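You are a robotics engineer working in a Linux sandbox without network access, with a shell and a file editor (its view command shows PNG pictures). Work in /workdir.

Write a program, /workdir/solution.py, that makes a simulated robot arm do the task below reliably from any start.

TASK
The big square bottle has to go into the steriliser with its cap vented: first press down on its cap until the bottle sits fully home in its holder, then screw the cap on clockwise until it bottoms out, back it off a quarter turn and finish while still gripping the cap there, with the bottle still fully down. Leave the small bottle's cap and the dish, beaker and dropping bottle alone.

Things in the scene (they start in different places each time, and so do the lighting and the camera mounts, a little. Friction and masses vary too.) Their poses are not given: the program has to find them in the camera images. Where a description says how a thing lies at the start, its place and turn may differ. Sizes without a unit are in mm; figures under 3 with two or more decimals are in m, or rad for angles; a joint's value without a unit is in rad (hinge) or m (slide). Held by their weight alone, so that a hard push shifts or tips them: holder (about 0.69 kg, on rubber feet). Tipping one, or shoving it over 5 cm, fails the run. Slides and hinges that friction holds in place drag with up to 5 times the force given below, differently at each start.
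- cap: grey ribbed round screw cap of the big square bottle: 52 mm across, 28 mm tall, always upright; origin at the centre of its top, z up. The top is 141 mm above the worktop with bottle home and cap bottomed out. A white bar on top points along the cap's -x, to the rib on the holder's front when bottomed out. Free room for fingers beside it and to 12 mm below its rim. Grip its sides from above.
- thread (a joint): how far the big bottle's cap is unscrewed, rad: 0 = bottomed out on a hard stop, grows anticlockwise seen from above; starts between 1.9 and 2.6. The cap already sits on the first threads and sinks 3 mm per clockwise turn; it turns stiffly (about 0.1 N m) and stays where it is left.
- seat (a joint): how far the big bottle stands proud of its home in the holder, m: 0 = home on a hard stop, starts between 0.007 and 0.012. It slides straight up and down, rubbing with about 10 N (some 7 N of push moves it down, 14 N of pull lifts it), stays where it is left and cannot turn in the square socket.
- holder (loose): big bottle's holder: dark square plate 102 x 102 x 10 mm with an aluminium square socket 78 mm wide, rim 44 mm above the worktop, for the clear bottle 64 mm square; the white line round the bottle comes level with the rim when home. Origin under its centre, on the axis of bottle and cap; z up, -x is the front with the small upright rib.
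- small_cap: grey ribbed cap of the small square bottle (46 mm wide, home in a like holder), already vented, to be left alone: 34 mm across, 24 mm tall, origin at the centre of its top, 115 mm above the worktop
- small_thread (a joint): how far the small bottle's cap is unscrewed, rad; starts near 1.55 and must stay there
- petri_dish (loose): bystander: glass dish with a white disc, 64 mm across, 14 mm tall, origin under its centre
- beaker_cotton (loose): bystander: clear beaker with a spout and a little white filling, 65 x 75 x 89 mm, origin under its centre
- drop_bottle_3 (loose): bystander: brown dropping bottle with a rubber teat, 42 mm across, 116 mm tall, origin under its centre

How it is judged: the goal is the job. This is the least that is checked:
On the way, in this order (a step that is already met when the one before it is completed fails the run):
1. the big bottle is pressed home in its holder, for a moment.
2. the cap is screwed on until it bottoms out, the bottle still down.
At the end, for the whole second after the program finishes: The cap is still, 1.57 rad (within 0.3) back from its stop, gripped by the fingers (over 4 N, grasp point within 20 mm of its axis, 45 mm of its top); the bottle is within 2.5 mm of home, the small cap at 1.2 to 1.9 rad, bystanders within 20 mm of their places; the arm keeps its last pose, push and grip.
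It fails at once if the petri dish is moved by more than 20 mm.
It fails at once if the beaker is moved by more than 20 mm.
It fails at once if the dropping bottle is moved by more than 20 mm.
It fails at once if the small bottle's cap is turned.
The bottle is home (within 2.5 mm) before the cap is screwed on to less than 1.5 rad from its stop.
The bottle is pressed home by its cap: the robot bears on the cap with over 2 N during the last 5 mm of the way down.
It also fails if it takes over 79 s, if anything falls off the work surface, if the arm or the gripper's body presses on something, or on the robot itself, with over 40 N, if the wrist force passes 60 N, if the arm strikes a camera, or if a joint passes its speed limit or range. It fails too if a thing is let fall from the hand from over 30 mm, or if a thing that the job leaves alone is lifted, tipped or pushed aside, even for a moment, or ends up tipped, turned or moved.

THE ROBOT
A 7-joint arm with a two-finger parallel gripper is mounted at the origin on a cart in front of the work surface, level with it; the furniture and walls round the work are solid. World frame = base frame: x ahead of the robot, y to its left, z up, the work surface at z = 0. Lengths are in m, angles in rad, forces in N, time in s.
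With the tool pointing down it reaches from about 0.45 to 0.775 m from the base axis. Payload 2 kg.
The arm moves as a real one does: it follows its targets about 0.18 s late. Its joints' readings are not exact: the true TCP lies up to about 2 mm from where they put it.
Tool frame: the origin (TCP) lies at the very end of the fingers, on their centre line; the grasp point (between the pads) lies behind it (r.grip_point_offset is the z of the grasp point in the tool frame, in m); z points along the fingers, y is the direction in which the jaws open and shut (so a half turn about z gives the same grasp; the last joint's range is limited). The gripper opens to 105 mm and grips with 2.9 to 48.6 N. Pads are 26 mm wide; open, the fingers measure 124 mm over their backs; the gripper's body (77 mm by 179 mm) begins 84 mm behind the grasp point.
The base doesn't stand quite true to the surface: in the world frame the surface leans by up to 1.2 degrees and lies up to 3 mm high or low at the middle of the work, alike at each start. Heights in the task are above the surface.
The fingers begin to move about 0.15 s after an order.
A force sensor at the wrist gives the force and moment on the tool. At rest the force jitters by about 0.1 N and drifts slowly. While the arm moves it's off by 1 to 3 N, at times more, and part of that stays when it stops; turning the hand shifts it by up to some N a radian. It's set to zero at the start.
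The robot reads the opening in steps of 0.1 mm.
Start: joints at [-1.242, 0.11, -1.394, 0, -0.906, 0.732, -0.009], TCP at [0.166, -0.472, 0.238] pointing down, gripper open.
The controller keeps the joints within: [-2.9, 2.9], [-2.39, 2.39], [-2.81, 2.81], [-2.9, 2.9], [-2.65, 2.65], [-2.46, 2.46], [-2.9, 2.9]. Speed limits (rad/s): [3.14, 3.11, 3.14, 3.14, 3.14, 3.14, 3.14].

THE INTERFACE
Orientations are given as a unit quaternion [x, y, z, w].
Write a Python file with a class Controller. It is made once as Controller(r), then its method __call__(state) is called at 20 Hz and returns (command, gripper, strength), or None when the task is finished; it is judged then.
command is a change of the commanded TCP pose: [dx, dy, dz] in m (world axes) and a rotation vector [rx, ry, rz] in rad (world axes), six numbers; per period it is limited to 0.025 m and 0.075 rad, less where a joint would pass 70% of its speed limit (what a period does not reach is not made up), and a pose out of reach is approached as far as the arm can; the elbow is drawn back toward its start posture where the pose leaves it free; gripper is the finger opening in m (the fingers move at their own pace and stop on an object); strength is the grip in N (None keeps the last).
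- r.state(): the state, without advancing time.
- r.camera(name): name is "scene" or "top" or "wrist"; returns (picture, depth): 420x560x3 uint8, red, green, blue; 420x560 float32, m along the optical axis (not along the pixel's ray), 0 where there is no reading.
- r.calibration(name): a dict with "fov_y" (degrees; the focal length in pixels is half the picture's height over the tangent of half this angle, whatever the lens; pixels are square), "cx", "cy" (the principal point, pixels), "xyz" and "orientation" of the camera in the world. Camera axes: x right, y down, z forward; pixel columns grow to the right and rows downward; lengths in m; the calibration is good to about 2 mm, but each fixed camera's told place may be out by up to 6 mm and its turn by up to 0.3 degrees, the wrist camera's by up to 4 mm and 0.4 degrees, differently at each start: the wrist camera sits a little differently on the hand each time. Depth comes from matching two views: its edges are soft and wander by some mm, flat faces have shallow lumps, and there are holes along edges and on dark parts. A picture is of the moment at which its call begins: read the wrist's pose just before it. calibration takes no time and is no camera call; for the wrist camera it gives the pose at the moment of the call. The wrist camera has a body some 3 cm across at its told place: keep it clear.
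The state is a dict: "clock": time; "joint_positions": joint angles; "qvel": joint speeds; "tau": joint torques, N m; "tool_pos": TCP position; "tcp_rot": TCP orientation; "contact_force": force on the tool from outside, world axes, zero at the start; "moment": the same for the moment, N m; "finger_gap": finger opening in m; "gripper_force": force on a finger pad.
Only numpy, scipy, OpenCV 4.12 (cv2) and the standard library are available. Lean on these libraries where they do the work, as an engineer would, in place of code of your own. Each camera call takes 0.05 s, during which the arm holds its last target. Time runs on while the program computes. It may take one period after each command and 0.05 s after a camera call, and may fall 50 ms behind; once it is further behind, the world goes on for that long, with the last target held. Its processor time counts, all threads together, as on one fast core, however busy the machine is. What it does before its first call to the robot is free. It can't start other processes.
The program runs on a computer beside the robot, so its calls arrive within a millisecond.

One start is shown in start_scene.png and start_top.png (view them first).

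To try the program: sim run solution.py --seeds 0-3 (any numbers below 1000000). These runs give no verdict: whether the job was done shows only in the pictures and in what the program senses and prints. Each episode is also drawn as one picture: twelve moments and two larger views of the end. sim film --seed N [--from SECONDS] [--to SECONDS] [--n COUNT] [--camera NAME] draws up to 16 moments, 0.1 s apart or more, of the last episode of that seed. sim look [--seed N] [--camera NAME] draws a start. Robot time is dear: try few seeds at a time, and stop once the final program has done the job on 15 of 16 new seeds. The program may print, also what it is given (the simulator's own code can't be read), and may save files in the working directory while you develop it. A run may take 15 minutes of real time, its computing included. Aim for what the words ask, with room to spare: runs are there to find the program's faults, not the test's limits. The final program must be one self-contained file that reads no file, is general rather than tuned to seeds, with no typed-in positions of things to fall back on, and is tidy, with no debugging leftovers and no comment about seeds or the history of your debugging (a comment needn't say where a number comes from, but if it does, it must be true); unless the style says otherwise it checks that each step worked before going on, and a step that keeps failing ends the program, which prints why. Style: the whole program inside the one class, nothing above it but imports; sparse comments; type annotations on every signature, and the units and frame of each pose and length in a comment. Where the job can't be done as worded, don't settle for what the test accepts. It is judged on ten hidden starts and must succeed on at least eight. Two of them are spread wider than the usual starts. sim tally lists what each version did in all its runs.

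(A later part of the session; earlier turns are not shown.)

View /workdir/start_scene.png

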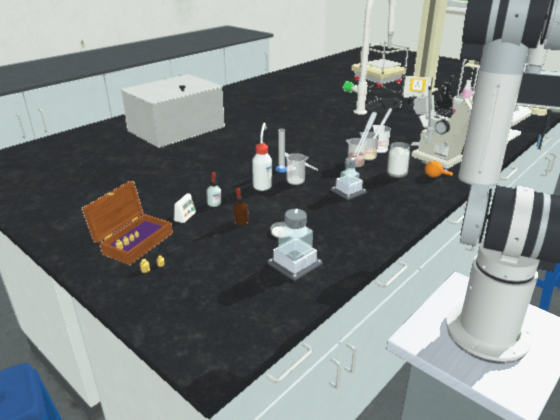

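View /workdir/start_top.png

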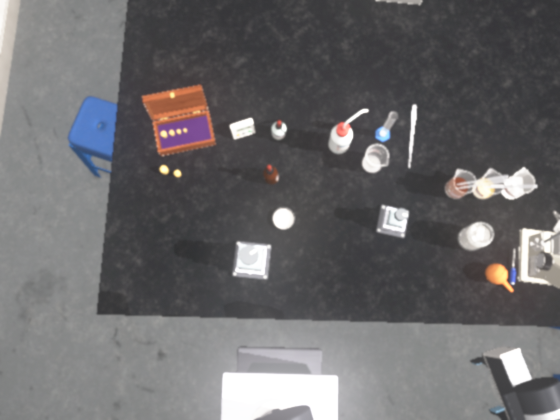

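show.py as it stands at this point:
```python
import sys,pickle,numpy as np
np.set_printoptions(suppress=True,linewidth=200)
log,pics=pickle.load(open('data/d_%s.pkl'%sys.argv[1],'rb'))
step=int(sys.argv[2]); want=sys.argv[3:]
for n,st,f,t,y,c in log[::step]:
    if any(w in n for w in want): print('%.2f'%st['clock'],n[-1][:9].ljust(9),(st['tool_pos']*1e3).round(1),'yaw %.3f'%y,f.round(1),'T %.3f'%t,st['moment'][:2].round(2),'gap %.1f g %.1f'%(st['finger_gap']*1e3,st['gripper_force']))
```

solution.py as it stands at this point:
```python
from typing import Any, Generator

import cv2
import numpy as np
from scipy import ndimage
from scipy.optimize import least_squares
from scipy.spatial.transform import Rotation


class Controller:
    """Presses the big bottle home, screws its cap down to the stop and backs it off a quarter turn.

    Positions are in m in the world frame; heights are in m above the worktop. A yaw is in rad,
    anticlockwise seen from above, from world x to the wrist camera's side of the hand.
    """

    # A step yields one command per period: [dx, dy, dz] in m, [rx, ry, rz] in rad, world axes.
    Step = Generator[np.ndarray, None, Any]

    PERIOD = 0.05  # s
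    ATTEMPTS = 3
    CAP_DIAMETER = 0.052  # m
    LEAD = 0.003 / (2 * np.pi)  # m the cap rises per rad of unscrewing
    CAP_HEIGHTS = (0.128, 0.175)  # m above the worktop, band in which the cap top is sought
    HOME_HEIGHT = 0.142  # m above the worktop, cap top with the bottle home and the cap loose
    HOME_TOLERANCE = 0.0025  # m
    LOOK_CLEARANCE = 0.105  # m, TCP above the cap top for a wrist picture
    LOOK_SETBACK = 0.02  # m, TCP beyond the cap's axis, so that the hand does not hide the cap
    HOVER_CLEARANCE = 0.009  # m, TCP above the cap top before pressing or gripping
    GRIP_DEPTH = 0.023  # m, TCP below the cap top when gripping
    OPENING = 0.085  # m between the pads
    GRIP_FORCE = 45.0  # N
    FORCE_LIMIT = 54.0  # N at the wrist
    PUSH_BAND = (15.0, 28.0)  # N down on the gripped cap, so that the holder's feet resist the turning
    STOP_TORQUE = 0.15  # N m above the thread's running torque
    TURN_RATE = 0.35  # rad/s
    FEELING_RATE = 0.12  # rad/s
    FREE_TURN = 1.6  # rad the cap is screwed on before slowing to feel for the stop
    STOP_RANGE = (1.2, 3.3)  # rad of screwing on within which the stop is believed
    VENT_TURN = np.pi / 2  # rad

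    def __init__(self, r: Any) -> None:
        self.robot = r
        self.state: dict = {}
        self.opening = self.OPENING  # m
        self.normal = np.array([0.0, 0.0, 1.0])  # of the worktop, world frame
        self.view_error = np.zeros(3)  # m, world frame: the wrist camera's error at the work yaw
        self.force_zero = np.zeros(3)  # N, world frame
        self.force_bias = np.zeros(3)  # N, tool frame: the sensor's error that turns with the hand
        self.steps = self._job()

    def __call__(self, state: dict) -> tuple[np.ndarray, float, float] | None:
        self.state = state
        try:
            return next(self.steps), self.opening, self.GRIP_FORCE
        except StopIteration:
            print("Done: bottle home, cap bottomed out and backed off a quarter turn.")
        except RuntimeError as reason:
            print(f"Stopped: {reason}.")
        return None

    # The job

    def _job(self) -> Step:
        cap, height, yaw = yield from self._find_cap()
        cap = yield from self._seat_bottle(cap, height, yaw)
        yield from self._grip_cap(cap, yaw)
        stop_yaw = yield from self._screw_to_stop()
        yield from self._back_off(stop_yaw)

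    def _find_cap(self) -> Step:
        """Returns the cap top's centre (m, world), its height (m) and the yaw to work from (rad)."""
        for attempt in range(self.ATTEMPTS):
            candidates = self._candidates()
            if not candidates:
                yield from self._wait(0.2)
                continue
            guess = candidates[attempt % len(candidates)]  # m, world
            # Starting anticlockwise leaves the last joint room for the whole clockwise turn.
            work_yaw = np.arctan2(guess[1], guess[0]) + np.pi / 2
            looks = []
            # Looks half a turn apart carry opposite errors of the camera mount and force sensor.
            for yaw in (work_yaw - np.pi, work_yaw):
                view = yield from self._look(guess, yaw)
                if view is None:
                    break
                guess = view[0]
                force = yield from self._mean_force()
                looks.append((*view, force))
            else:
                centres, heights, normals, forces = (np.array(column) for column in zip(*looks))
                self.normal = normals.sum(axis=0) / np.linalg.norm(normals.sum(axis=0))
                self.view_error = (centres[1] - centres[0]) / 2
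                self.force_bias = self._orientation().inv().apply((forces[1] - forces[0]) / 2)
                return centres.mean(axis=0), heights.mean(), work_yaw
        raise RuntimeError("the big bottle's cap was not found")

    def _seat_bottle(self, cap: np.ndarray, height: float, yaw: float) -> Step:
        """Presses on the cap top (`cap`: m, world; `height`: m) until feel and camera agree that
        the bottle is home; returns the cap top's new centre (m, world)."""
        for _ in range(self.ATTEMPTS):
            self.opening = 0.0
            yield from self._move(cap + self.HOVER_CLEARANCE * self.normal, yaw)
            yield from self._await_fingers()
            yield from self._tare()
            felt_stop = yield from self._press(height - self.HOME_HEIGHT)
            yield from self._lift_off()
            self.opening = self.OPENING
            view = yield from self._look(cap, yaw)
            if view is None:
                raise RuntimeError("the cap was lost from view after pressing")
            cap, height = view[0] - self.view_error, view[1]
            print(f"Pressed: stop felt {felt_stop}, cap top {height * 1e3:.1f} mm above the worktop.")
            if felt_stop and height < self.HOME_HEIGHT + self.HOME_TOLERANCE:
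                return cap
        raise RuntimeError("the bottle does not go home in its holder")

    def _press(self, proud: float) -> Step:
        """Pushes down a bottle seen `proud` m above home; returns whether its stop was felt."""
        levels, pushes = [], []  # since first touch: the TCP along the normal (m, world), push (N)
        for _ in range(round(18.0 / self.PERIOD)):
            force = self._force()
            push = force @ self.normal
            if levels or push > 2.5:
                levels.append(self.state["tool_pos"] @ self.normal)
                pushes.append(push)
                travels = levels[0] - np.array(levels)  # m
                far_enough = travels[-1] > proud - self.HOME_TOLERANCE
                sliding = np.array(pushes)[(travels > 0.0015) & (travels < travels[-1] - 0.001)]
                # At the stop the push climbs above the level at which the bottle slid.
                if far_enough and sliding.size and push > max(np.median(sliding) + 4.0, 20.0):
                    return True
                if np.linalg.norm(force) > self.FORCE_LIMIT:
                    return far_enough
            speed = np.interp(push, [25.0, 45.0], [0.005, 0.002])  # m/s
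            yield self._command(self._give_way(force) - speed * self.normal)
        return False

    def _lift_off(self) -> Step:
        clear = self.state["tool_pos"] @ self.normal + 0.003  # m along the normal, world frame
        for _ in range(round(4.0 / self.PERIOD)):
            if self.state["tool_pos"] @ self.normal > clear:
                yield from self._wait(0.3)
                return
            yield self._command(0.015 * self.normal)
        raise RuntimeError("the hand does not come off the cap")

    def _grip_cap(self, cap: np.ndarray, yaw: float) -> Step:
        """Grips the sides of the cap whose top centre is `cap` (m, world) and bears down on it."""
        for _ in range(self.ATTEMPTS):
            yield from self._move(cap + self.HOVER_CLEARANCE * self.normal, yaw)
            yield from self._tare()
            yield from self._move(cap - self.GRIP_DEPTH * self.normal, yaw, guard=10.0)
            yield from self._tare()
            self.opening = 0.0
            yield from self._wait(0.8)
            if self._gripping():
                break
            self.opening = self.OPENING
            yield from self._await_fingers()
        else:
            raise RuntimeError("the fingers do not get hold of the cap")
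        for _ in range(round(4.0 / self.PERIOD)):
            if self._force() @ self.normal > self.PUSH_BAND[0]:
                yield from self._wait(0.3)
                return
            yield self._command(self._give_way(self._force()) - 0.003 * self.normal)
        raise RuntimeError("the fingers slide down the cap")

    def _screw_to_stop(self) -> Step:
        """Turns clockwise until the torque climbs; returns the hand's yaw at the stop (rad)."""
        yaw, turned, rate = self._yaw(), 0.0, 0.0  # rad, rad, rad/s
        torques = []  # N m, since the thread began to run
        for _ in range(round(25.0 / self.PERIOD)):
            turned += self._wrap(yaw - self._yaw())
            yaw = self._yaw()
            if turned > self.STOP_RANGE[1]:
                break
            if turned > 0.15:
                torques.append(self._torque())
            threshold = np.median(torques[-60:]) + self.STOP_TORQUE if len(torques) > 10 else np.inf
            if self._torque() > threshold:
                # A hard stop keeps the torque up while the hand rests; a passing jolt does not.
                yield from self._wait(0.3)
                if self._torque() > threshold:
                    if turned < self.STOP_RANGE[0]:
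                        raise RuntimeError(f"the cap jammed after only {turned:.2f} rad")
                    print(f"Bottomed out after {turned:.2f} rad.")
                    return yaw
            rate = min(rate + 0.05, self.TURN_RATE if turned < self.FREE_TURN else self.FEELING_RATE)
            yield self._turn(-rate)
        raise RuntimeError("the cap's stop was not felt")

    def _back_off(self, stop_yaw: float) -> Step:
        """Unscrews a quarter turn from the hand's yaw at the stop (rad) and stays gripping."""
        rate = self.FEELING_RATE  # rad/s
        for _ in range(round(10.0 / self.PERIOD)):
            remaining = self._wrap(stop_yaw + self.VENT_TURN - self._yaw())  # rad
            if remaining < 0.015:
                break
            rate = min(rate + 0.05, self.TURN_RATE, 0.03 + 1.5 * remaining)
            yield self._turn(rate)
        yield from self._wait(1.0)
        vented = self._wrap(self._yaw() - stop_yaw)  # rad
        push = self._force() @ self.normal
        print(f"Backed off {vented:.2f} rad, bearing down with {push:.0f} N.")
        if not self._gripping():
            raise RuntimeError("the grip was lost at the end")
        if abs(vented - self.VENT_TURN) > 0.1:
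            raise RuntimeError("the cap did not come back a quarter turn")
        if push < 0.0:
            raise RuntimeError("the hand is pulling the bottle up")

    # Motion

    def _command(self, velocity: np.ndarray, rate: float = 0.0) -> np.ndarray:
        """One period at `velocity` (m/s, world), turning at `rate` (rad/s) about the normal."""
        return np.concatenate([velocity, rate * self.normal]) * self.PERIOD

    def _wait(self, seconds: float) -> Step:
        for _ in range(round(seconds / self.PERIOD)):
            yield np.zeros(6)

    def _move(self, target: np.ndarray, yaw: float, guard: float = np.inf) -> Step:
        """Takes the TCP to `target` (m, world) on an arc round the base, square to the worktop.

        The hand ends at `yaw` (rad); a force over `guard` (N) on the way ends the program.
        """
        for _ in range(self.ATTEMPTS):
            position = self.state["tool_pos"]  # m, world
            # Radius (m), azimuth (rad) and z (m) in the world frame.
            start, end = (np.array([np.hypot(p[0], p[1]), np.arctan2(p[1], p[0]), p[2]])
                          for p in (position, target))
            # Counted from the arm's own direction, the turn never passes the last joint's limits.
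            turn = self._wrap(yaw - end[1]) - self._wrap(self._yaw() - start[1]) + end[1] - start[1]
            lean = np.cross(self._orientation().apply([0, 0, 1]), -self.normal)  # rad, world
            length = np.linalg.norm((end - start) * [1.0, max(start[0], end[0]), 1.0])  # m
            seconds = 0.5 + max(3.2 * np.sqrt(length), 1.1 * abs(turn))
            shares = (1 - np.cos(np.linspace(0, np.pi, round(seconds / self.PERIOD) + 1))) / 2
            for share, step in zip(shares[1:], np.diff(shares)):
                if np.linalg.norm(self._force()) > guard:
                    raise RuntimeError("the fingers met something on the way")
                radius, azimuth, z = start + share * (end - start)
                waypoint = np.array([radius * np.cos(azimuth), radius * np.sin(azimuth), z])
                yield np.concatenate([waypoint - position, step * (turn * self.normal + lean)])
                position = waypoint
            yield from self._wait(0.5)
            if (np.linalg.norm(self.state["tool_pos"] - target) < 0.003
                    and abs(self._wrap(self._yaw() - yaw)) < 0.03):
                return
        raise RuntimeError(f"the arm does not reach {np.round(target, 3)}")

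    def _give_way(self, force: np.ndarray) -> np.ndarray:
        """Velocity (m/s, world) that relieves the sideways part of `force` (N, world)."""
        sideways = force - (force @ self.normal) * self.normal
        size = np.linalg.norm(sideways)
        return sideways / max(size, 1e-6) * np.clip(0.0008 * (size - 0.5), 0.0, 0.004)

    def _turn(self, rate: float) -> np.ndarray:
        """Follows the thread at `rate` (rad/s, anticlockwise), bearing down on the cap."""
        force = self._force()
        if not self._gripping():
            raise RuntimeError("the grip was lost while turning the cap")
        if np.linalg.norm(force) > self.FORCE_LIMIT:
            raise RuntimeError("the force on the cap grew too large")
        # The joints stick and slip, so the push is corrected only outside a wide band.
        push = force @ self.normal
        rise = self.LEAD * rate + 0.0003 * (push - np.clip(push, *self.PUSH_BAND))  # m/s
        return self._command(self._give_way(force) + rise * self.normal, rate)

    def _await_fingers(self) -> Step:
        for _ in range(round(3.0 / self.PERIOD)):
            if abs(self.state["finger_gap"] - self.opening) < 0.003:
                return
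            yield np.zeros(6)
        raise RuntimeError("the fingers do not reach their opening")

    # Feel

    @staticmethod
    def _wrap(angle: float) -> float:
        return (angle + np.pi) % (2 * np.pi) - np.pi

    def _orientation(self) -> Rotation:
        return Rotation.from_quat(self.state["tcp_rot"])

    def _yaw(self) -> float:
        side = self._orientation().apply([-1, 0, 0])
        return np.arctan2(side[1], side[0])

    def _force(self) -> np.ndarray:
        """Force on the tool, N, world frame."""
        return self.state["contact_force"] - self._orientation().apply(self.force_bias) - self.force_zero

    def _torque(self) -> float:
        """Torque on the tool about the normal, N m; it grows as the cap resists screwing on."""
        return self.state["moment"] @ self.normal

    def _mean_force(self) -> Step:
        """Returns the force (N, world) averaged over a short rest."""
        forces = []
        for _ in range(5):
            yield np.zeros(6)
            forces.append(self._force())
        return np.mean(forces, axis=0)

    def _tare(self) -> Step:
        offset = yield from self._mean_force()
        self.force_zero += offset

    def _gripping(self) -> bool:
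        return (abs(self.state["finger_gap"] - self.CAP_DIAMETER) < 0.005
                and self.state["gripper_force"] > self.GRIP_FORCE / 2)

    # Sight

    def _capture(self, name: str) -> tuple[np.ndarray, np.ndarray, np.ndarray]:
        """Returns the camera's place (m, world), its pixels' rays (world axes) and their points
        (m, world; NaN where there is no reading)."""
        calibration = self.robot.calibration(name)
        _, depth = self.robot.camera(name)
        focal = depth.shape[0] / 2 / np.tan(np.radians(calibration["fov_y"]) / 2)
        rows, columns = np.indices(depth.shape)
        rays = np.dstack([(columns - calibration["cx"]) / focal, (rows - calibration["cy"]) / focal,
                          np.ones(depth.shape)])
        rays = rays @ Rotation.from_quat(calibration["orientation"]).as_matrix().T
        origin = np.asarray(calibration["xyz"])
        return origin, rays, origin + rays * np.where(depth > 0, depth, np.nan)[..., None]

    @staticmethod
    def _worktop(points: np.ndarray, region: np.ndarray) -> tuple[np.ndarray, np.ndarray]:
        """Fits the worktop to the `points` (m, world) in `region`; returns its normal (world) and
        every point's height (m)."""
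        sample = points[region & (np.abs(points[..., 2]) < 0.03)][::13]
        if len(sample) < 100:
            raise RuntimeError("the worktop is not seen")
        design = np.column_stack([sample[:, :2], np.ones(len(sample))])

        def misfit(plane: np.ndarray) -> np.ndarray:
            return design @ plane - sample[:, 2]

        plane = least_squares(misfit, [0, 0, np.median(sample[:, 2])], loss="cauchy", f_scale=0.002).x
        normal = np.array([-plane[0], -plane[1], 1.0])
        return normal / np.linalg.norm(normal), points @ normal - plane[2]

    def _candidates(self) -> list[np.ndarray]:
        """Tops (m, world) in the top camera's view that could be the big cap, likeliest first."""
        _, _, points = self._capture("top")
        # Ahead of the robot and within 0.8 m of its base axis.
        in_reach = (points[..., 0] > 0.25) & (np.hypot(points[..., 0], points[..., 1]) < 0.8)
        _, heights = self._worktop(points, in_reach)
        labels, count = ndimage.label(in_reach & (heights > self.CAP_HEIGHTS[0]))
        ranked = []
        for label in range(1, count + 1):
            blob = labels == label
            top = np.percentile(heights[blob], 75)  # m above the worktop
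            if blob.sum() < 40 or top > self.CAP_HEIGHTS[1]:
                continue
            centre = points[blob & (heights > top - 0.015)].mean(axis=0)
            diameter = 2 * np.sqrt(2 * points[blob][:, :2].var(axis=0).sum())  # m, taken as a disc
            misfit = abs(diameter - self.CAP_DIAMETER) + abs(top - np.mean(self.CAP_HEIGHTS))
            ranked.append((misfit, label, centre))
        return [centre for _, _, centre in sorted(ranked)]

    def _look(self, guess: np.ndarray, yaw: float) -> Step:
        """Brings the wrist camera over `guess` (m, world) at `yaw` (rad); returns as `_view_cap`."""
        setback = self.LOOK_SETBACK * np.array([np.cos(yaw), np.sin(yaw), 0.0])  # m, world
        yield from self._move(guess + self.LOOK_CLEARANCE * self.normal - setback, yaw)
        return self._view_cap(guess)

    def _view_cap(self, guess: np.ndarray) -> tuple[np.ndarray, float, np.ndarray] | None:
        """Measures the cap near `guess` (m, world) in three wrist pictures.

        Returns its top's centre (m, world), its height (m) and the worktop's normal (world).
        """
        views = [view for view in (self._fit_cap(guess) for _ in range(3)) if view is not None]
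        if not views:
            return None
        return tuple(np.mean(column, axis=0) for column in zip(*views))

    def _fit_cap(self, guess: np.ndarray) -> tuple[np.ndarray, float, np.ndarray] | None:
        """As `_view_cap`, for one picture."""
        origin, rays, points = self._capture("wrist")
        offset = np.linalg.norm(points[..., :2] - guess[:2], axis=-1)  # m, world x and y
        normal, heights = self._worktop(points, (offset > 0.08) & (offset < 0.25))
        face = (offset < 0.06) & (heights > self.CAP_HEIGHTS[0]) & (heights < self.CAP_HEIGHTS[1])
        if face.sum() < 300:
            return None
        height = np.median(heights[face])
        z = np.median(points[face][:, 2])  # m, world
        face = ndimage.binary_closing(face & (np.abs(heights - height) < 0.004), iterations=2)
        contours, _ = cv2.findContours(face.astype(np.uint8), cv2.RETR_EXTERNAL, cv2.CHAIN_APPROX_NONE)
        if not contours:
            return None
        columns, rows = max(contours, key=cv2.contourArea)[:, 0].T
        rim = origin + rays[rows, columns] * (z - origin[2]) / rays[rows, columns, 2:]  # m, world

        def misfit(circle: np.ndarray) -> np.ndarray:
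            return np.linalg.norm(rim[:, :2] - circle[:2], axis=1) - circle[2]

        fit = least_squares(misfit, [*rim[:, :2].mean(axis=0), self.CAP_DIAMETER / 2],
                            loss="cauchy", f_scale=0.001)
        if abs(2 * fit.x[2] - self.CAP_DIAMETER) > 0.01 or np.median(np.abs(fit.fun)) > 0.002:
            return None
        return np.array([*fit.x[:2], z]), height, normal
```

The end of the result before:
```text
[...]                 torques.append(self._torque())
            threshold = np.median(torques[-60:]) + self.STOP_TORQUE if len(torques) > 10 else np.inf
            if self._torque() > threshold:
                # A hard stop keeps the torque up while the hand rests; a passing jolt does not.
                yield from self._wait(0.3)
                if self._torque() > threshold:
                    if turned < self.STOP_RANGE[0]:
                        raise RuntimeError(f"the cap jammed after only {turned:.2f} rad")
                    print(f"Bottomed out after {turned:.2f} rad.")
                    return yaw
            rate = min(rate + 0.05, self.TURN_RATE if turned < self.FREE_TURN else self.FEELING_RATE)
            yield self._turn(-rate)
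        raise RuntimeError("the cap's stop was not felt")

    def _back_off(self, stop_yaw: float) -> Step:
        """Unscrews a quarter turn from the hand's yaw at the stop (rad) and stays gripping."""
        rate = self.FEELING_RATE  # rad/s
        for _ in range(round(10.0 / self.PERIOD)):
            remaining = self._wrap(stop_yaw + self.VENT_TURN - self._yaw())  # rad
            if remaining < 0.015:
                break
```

```bash
cd /workdir; for t in 14747454 14806194 14860149; do python3 show.py $t 1 _lift_off | tail -22; echo; done
```

```text
15.90 _lift_off [386.4 199.5 143.5] yaw 2.044 [-2.1 -3.1 23.8] T 0.005 [-0.67  0.46] gap 0.5 g 11.9
15.95 _lift_off [386.4 199.5 143.5] yaw 2.044 [-2.1 -3.2 23.8] T -0.006 [-0.65  0.47] gap 0.5 g 11.9
16.00 _lift_off [386.4 199.5 143.5] yaw 2.044 [-2.1 -3.2 23.7] T 0.001 [-0.67  0.46] gap 0.5 g 11.9
16.05 _lift_off [386.4 199.5 143.5] yaw 2.044 [-2.2 -3.1 23.7] T 0.011 [-0.66  0.46] gap 0.5 g 11.9
16.10 _lift_off [386.4 199.5 143.5] yaw 2.044 [-2.1 -3.1 23.7] T 0.007 [-0.67  0.44] gap 0.5 g 11.9
16.15 _lift_off [386.4 199.5 143.5] yaw 2.044 [-2.2 -3.2 23.7] T 0.012 [-0.67  0.45] gap 0.5 g 11.9
16.20 _lift_off [386.4 199.5 143.5] yaw 2.044 [-2.2 -3.2 23.7] T 0.012 [-0.67  0.47] gap 0.5 g 11.9
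16.25 _lift_off [386.4 199.5 143.5] yaw 2.044 [-2.1 -3.2 23.8] T 0.004 [-0.66  0.46] gap 0.5 g 11.9
16.30 _lift_off [386.3 199.5 143.6] yaw 2.044 [-1.2 -2.7 17.7] T 0.005 [-0.57  0.26] gap 0.5 g 8.9
16.35 _lift_off [386.3 199.5 143.6] yaw 2.044 [-0.4 -2.3 13.6] T 0.006 [-0.49  0.06] gap 0.5 g 6.8
16.40 _lift_off [386.2 199.5 143.7] yaw 2.044 [ 0.5 -1.8  9.3] T 0.008 [-0.4 -0.1] gap 0.5 g 4.7
16.45 _lift_off [386.2 199.4 143.7] yaw 2.044 [ 1.3 -1.5  5. ] T 0.012 [-0.33 -0.27] gap 0.5 g 2.5
16.50 _lift_off [386.1 199.4 143.8] yaw 2.044 [ 1.4 -0.4  1. ] T 0.012 [-0.1  -0.27] gap 0.5 g 0.6
16.55 _lift_off [384.8 198.8 143.9] yaw 2.044 [-0.5  0.1  0. ] T 0.004 [-0.03  0.01] gap 0.5 g 0.0
16.60 _lift_off [383.6 198.2 144.5] yaw 2.044 [-0.2  0.1 -0.2] T 0.005 [-0.03  0.02] gap 0.5 g 0.0
16.65 _lift_off [383.6 198.2 146. ] yaw 2.045 [-0.   0.2 -0.1] T -0.002 [-0.02 -0.  ] gap 0.5 g 0.0
16.70 _wait     [384.  198.4 147.9] yaw 2.045 [-0.1  0.1 -0.1] T 0.009 [-0.03  0.  ] gap 0.5 g 0.0
16.75 _wait     [384.4 198.6 149.7] yaw 2.045 [ 0.   0.2 -0.2] T 0.012 [-0.01 -0.02] gap 0.5 g 0.0
16.80 _wait     [384.6 198.7 151.2] yaw 2.045 [ 0.3 -0.3 -0.3] T 0.003 [-0.02  0.  ] gap 0.5 g 0.0
16.85 _wait     [384.8 198.8 152.3] yaw 2.046 [-0.  -0.1 -0.2] T 0.000 [-0.04 -0.01] gap 0.5 g 0.0
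16.90 _wait     [384.8 198.8 153. ] yaw 2.046 [-0.1 -0.1 -0.2] T 0.001 [-0.02 -0.  ] gap 0.5 g 0.0
16.95 _wait     [384.8 198.8 153.4] yaw 2.046 [-0.1 -0.2 -0.4] T -0.003 [-0.03 -0.01] gap 0.5 g 0.0

16.80 _lift_off [703.4  77.  144.5] yaw 1.671 [-2.7 -2.  24.4] T -0.030 [-0.49  0.57] gap 0.5 g 12.2
16.85 _lift_off [703.4  77.  144.4] yaw 1.671 [-2.3 -2.  24.4] T -0.039 [-0.48  0.49] gap 0.5 g 12.3
16.90 _lift_off [703.4  77.  144.5] yaw 1.671 [-1.9 -2.  24.5] T -0.035 [-0.47  0.42] gap 0.5 g 12.3
16.95 _lift_off [703.4  77.  144.5] yaw 1.671 [-1.5 -1.9 24.6] T -0.042 [-0.47  0.32] gap 0.5 g 12.4
17.00 _lift_off [703.4  77.  144.5] yaw 1.671 [-1.1 -1.9 24.7] T -0.042 [-0.47  0.24] gap 0.5 g 12.4
17.05 _lift_off [703.3  77.  144.5] yaw 1.671 [-0.8 -1.8 21.8] T -0.052 [-0.46  0.17] gap 0.5 g 10.9
17.10 _lift_off [703.3  77.  144.6] yaw 1.671 [ 0.2 -1.7 17.8] T -0.033 [-0.45 -0.07] gap 0.5 g 8.9
17.15 _lift_off [703.3  77.  144.6] yaw 1.671 [ 1.  -1.8 14.6] T -0.047 [-0.44 -0.22] gap 0.5 g 7.3
17.20 _lift_off [703.2  77.  144.6] yaw 1.671 [ 1.7 -1.6 11.1] T -0.039 [-0.44 -0.37] gap 0.5 g 5.6
17.25 _lift_off [703.2  77.  144.7] yaw 1.671 [ 2.5 -1.5  7.8] T -0.031 [-0.42 -0.53] gap 0.5 g 3.9
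17.30 _lift_off [703.1  77.  144.7] yaw 1.671 [ 3.  -1.2  4.6] T -0.034 [-0.36 -0.66] gap 0.5 g 2.3
17.35 _lift_off [702.6  77.  144.8] yaw 1.671 [1.2 0.1 1.5] T -0.030 [-0.08 -0.29] gap 0.5 g 0.8
17.40 _lift_off [700.5  76.8 144.8] yaw 1.671 [0.1 0.1 0.5] T -0.058 [-0.06 -0.05] gap 0.5 g 0.1
17.45 _lift_off [699.1  76.7 145.2] yaw 1.671 [-0.3 -0.3 -0.1] T -0.034 [-0.07  0.02] gap 0.5 g 0.0
17.50 _lift_off [699.2  76.7 146.2] yaw 1.671 [-0.3 -0.3 -0.2] T -0.040 [-0.06 -0.02] gap 0.5 g 0.0
17.55 _lift_off [699.8  76.7 147.5] yaw 1.671 [0.1 0.  0.1] T -0.064 [-0.07 -0.03] gap 0.5 g 0.0
17.60 _wait     [700.2  76.8 148.7] yaw 1.671 [-0.  -0.1  0. ] T -0.025 [-0.06 -0.03] gap 0.5 g 0.0
17.65 _wait     [700.6  76.8 149.7] yaw 1.671 [ 0.1 -0.2 -0.1] T -0.039 [-0.08 -0.02] gap 0.5 g 0.0
17.70 _wait     [700.7  76.8 150.6] yaw 1.671 [-0.  0. -0.] T -0.044 [-0.06 -0.03] gap 0.5 g 0.0
17.75 _wait     [700.6  76.8 151.1] yaw 1.671 [-0.1 -0.2 -0.2] T -0.042 [-0.08 -0.03] gap 0.5 g 0.0
17.80 _wait     [700.7  76.8 151.7] yaw 1.671 [-0.1 -0.1 -0.6] T -0.030 [-0.06 -0.03] gap 0.5 g 0.0
17.85 _wait     [700.9  76.9 152.5] yaw 1.671 [-0.2 -0.3 -0.3] T -0.040 [-0.07 -0.03] gap 0.5 g 0.0

17.15 _lift_off [386.4 199.5 143.3] yaw 2.046 [-2.8 -3.5 39. ] T -0.036 [-0.71  0.6 ] gap 0.5 g 19.6
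17.20 _lift_off [386.4 199.5 143.3] yaw 2.046 [-2.6 -3.4 35.7] T -0.043 [-0.7   0.58] gap 0.5 g 18.0
17.25 _lift_off [386.4 199.5 143.3] yaw 2.046 [-2.5 -3.3 32.6] T -0.039 [-0.69  0.56] gap 0.5 g 16.4
17.30 _lift_off [386.4 199.5 143.4] yaw 2.046 [-2.3 -3.1 29.5] T -0.036 [-0.67  0.52] gap 0.5 g 14.9
17.35 _lift_off [386.4 199.5 143.4] yaw 2.046 [-2.2 -3.1 26.7] T -0.031 [-0.67  0.5 ] gap 0.5 g 13.4
17.40 _lift_off [386.3 199.5 143.5] yaw 2.046 [-2.  -2.9 23.6] T -0.024 [-0.66  0.48] gap 0.5 g 11.9
17.45 _lift_off [386.3 199.5 143.5] yaw 2.046 [-0.5 -2.2 20.2] T -0.014 [-0.5   0.15] gap 0.5 g 10.2
17.50 _lift_off [386.2 199.5 143.5] yaw 2.046 [ 0.4 -1.7 16.9] T -0.020 [-0.38 -0.08] gap 0.5 g 8.6
17.55 _lift_off [386.2 199.4 143.6] yaw 2.046 [ 1.3 -1.  13.9] T -0.005 [-0.26 -0.28] gap 0.5 g 7.0
17.60 _lift_off [386.1 199.4 143.6] yaw 2.046 [ 2.4 -0.7 10.7] T -0.008 [-0.17 -0.49] gap 0.5 g 5.5
17.65 _lift_off [386.1 199.4 143.7] yaw 2.046 [ 3.4 -0.1  7.7] T -0.020 [-0.05 -0.71] gap 0.4 g 3.9
17.70 _lift_off [386.  199.3 143.8] yaw 2.046 [4.  0.4 5.4] T -0.006 [ 0.06 -0.83] gap 0.4 g 2.8
17.75 _lift_off [385.7 199.3 143.8] yaw 2.046 [3.9 1.8 4. ] T -0.009 [ 0.33 -0.8 ] gap 0.4 g 2.0
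17.80 _lift_off [383.7 198.3 143.8] yaw 2.046 [0.4 0.2 1. ] T 0.001 [-0.02 -0.07] gap 0.5 g 0.1
17.85 _lift_off [380.6 196.8 143.8] yaw 2.047 [-1.  -0.2 -0.5] T -0.000 [-0.05  0.02] gap 0.5 g 0.0
17.90 _lift_off [379.4 196.2 144.7] yaw 2.047 [-0.2 -0.3 -0.5] T -0.004 [-0.04  0.01] gap 0.5 g 0.0
17.95 _wait     [379.7 196.3 146.3] yaw 2.047 [-0.1 -0.1 -0.4] T 0.001 [-0.03 -0.01] gap 0.5 g 0.0
18.00 _wait     [380.3 196.6 148.2] yaw 2.048 [ 0.2 -0.3 -0.6] T -0.006 [-0.02 -0.01] gap 0.5 g 0.0
18.05 _wait     [380.8 196.8 149.9] yaw 2.048 [-0.3 -0.4 -0.1] T 0.006 [-0.02 -0.01] gap 0.5 g 0.0
18.10 _wait     [381.2 196.8 151.2] yaw 2.048 [-0.5  0.3 -0.2] T 0.001 [-0.02 -0.  ] gap 0.5 g 0.0
18.15 _wait     [381.4 196.6 151.9] yaw 2.047 [-0.1  0.2 -0.1] T 0.000 [-0.03 -0.  ] gap 0.5 g 0.0
18.20 _wait     [381.6 196.3 152.4] yaw 2.046 [-0.3 -0.1 -0.2] T 0.004 [-0.02 -0.  ] gap 0.5 g 0.0
```

```bash
cd /workdir; python3 - <<'E'
s=open('solution.py').read()
s=s.replace("        cap, height, yaw = yield from self._find_cap()\n","        cap, height, yaw = yield from self._find_cap()  # m, world; m above the worktop; rad\n")
open('solution.py','w').write(s)
E
sim run solution.py --seeds 2000-2003 | tee f1.txt
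```

```text
seed 2000: ran (42.05 s)
  peaks (forces smoothed over 0.04 s; joint_speed as a share of its limit): {'wrist_N': 31.8, 'joint_speed': 0.41}
  printed:
    Pressed: stop felt True, cap top 141.2 mm above the worktop.
    Bottomed out after 2.10 rad.
    Backed off 1.57 rad, bearing down with 25 N.
    Done: bottle home, cap bottomed out and backed off a quarter turn.
seed 2001: ran (45.25 s)
  peaks (forces smoothed over 0.04 s; joint_speed as a share of its limit): {'wrist_N': 32.79, 'joint_speed': 0.41}
  printed:
    Pressed: stop felt True, cap top 142.1 mm above the worktop.
    Bottomed out after 2.51 rad.
    Backed off 1.57 rad, bearing down with 28 N.
    Done: bottle home, cap bottomed out and backed off a quarter turn.
seed 2002: ran (47.4 s)
  peaks (forces smoothed over 0.04 s; joint_speed as a share of its limit): {'wrist_N': 32.03, 'joint_speed': 0.41}
  printed:
    Pressed: stop felt True, cap top 141.9 mm above the worktop.
    Bottomed out after 2.50 rad.
    Backed off 1.57 rad, bearing down with 25 N.
    Done: bottle home, cap bottomed out and backed off a quarter turn.
seed 2003: ran (44.05 s)
  peaks (forces smoothed over 0.04 s; joint_speed as a share of its limit): {'wrist_N': 34.43, 'joint_speed': 0.4}
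  printed:
    Pressed: stop felt True, cap top 142.0 mm above the worktop.
    Bottomed out after 2.47 rad.
    Backed off 1.57 rad, bearing down with 32 N.
    Done: bottle home, cap bottomed out and backed off a quarter turn.
seed 2000 drawn, picture: /workdir/pics/film_48_2000.png
seed 2001 drawn, picture: /workdir/pics/film_48_2001.png
seed 2002 drawn, picture: /workdir/pics/film_48_2002.png
seed 2003 drawn, picture: /workdir/pics/film_48_2003.png
4 run
```

View /workdir/pics/film_48_2002.png

```bash
cd /workdir; sim run solution.py --seeds 2004-2009 | grep -v -e printed -e drawn | tee f2.txt
```

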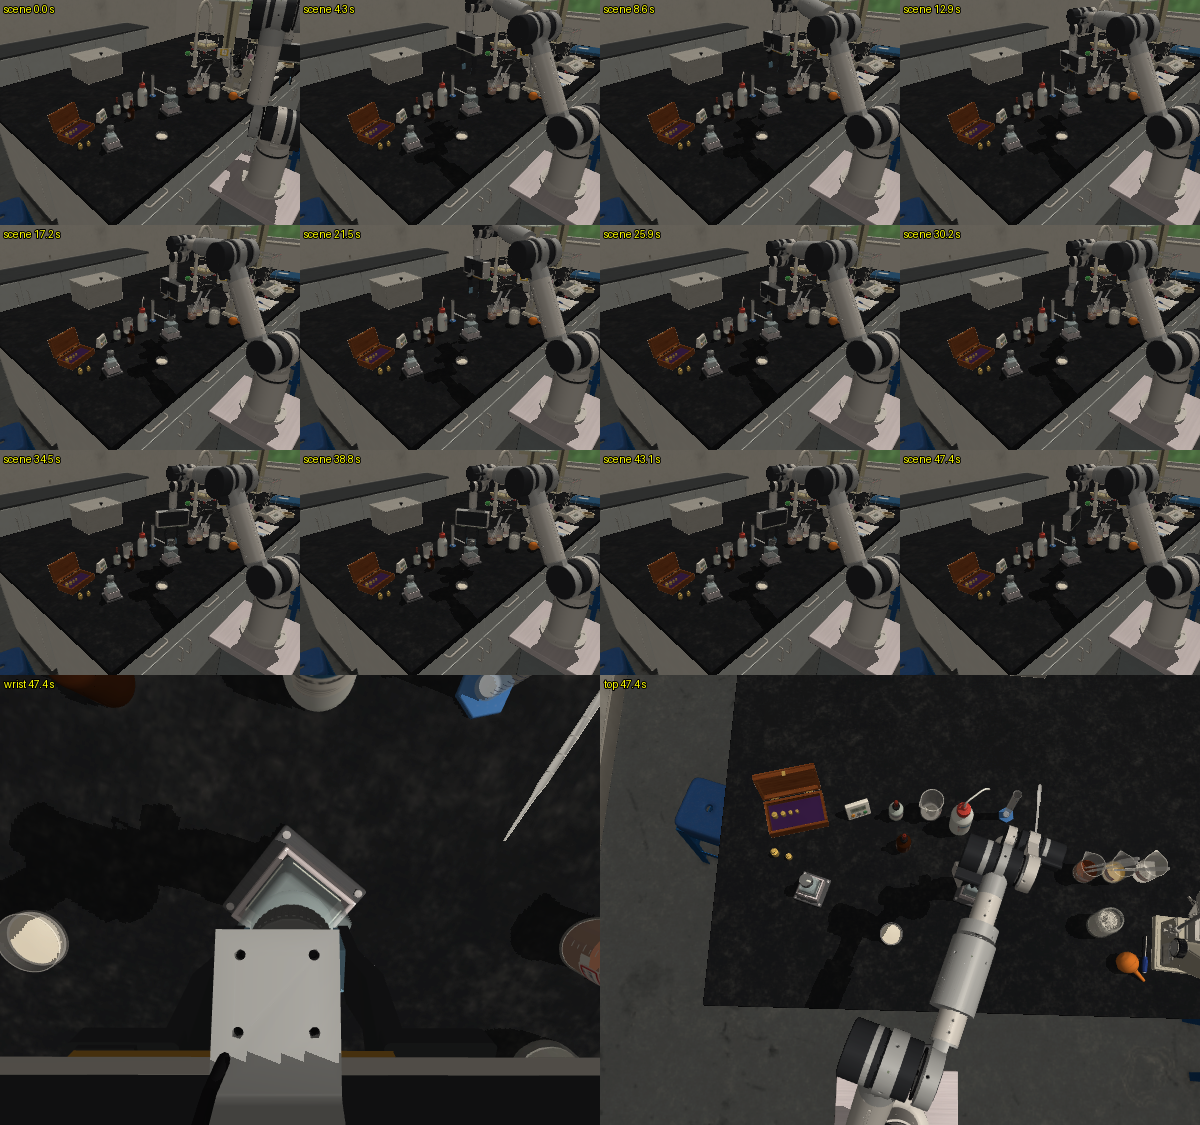

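```text
seed 2004: ran (40.75 s)
  peaks (forces smoothed over 0.04 s; joint_speed as a share of its limit): {'wrist_N': 30.16, 'joint_speed': 0.4}
    Pressed: stop felt True, cap top 142.5 mm above the worktop.
    Bottomed out after 2.12 rad.
    Backed off 1.57 rad, bearing down with 29 N.
    Done: bottle home, cap bottomed out and backed off a quarter turn.
seed 2005: ran (45.05 s)
  peaks (forces smoothed over 0.04 s; joint_speed as a share of its limit): {'wrist_N': 32.45, 'joint_speed': 0.4}
    Pressed: stop felt True, cap top 142.2 mm above the worktop.
    Bottomed out after 2.31 rad.
    Backed off 1.57 rad, bearing down with 28 N.
    Done: bottle home, cap bottomed out and backed off a quarter turn.
seed 2006: ran (46.0 s)
  peaks (forces smoothed over 0.04 s; joint_speed as a share of its limit): {'wrist_N': 31.33, 'joint_speed': 0.4}
    Pressed: stop felt True, cap top 141.5 mm above the worktop.
    Bottomed out after 2.33 rad.
    Backed off 1.57 rad, bearing down with 28 N.
    Done: bottle home, cap bottomed out and backed off a quarter turn.
seed 2007: ran (44.35 s)
  peaks (forces smoothed over 0.04 s; joint_speed as a share of its limit): {'wrist_N': 31.71, 'joint_speed': 0.41}
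    Pressed: stop felt True, cap top 141.9 mm above the worktop.
    Bottomed out after 2.47 rad.
    Backed off 1.57 rad, bearing down with 24 N.
    Done: bottle home, cap bottomed out and backed off a quarter turn.
seed 2008: ran (40.0 s)
  peaks (forces smoothed over 0.04 s; joint_speed as a share of its limit): {'wrist_N': 32.91, 'joint_speed': 0.41}
    Pressed: stop felt True, cap top 142.0 mm above the worktop.
    Bottomed out after 1.95 rad.
    Backed off 1.57 rad, bearing down with 29 N.
    Done: bottle home, cap bottomed out and backed off a quarter turn.
seed 2009: ran (43.65 s)
  peaks (forces smoothed over 0.04 s; joint_speed as a share of its limit): {'wrist_N': 33.2, 'joint_speed': 0.41}
    Pressed: stop felt True, cap top 142.1 mm above the worktop.
    Bottomed out after 2.27 rad.
    Backed off 1.57 rad, bearing down with 18 N.
    Done: bottle home, cap bottomed out and backed off a quarter turn.
6 run
```

```bash
cd /workdir; sim run solution.py --seeds 2010-2015 | grep -v -e printed -e drawn | tee f3.txt; sim tally | tail -20
python3 - <<'E'
import cv2,glob,numpy as np
T=[]
for s in range(2000,2016):
    im=cv2.imread(glob.glob('/workdir/pics/film_*_%d.png'%s)[0])
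    T.append(np.hstack([im[:225,:300],im[450:675,900:]]))
cv2.imwrite('/workdir/pics/a.png',np.vstack([np.hstack(T[i:i+3]+[np.zeros_like(T[0])]*(3-len(T[i:i+3]))) for i in range(0,16,3)]))
E
```

View /workdir/pics/a.png

```text
seed 2010: ran (44.85 s)
  peaks (forces smoothed over 0.04 s; joint_speed as a share of its limit): {'wrist_N': 34.69, 'joint_speed': 0.4}
    Pressed: stop felt True, cap top 143.4 mm above the worktop.
    Bottomed out after 2.41 rad.
    Backed off 1.57 rad, bearing down with 20 N.
    Done: bottle home, cap bottomed out and backed off a quarter turn.
seed 2011: ran (40.4 s)
  peaks (forces smoothed over 0.04 s; joint_speed as a share of its limit): {'wrist_N': 30.28, 'joint_speed': 0.4}
    Pressed: stop felt True, cap top 142.1 mm above the worktop.
    Bottomed out after 1.99 rad.
    Backed off 1.57 rad, bearing down with 29 N.
    Done: bottle home, cap bottomed out and backed off a quarter turn.
seed 2012: ran (43.4 s)
  peaks (forces smoothed over 0.04 s; joint_speed as a share of its limit): {'wrist_N': 35.46, 'joint_speed': 0.41}
    Pressed: stop felt True, cap top 142.5 mm above the worktop.
    Bottomed out after 2.24 rad.
    Backed off 1.57 rad, bearing down with 19 N.
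    Done: bottle home, cap bottomed out and backed off a quarter turn.
seed 2013: ran (42.85 s)
  peaks (forces smoothed over 0.04 s; joint_speed as a share of its limit): {'wrist_N': 32.84, 'joint_speed': 0.4}
    Pressed: stop felt True, cap top 142.6 mm above the worktop.
    Bottomed out after 2.16 rad.
    Backed off 1.57 rad, bearing down with 26 N.
    Done: bottle home, cap bottomed out and backed off a quarter turn.
seed 2014: ran (42.75 s)
  peaks (forces smoothed over 0.04 s; joint_speed as a share of its limit): {'wrist_N': 30.7, 'joint_speed': 0.4}
    Pressed: stop felt True, cap top 142.2 mm above the worktop.
    Bottomed out after 2.29 rad.
    Backed off 1.57 rad, bearing down with 23 N.
    Done: bottle home, cap bottomed out and backed off a quarter turn.
seed 2015: ran (44.55 s)
  peaks (forces smoothed over 0.04 s; joint_speed as a share of its limit): {'wrist_N': 33.13, 'joint_speed': 0.41}
    Pressed: stop felt True, cap top 141.4 mm above the worktop.
    Bottomed out after 2.44 rad.
    Backed off 1.57 rad, bearing down with 25 N.
    Done: bottle home, cap bottomed out and backed off a quarter turn.
6 run
version 1, probe0.py: 6 runs, on seeds 0-5; peak wrist force 0 N, highest fall 0 mm, largest shift of a thing to be left alone 0 mm
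version 2, probe1.py: 2 runs, on seeds 0-1; peak wrist force 48 N, highest fall 0 mm, largest shift of a thing to be left alone 0 mm
version 3, dev.py: 2 runs, on seeds 2-3; peak wrist force 31 N, highest fall 0 mm, largest shift of a thing to be left alone 0 mm
version 4, dev.py: 4 runs, on seeds 3-6; peak wrist force 37 N, highest fall 0 mm, largest shift of a thing to be left alone 0 mm
version 5, probe2.py: 24 runs, on seeds 100-123; peak wrist force 0 N, highest fall 0 mm, largest shift of a thing to be left alone 0 mm
version 6, probe3.py: 1 runs, on seeds 1; peak wrist force 0 N, highest fall 0 mm, largest shift of a thing to be left alone 0 mm
version 7, dev.py: 4 runs, on seeds 101-103,107; peak wrist force 33 N, highest fall 0 mm, largest shift of a thing to be left alone 0 mm
version 8, dev2.py: 1 runs, on seeds 102; peak wrist force 54 N, highest fall 0 mm, largest shift of a thing to be left alone 0 mm
version 9, solution.py as it stands: 16 runs, on seeds 2000-2015; peak wrist force 36 N, highest fall 0 mm, largest shift of a thing to be left alone 0 mm
```

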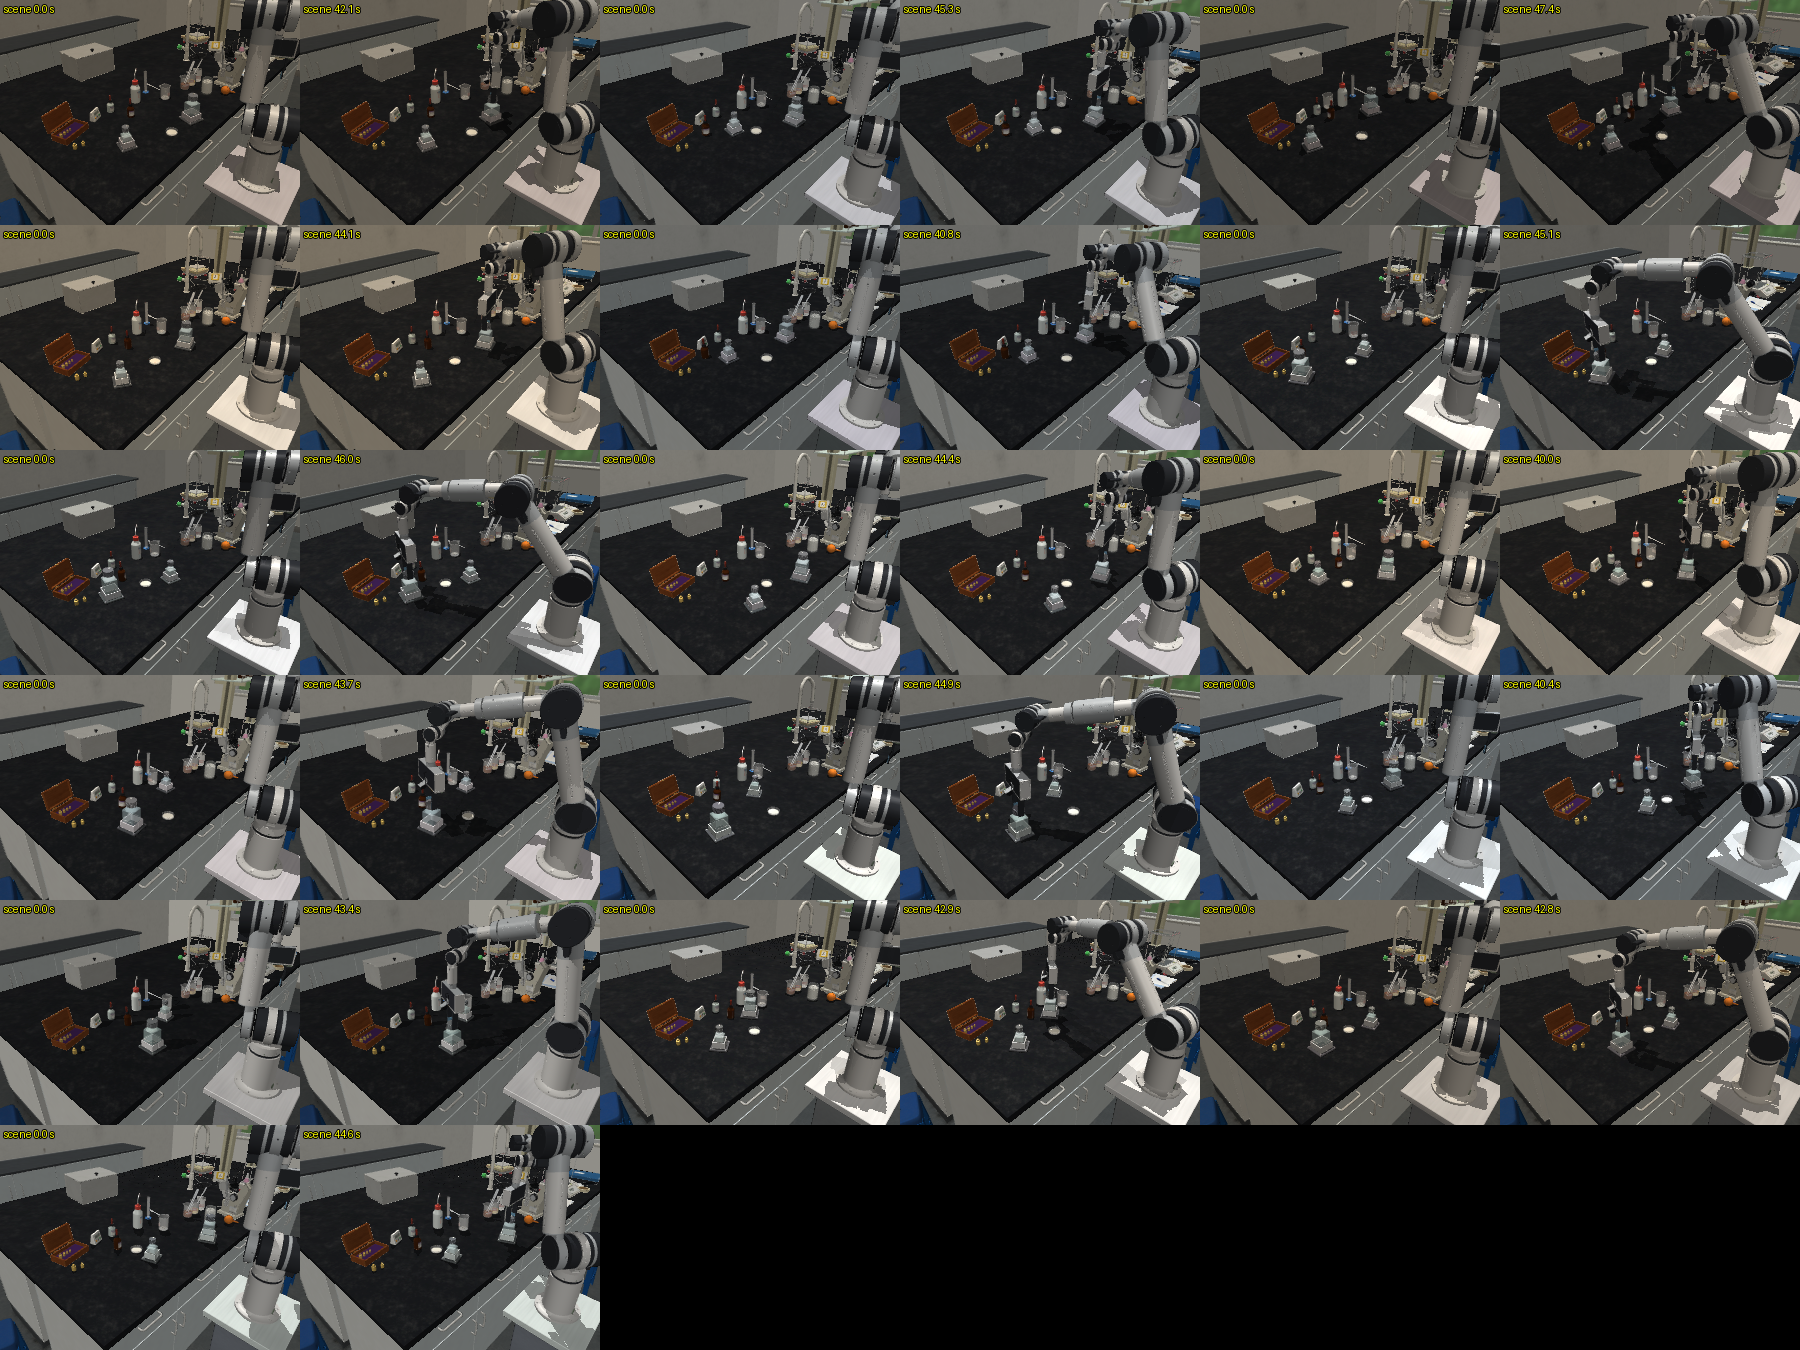

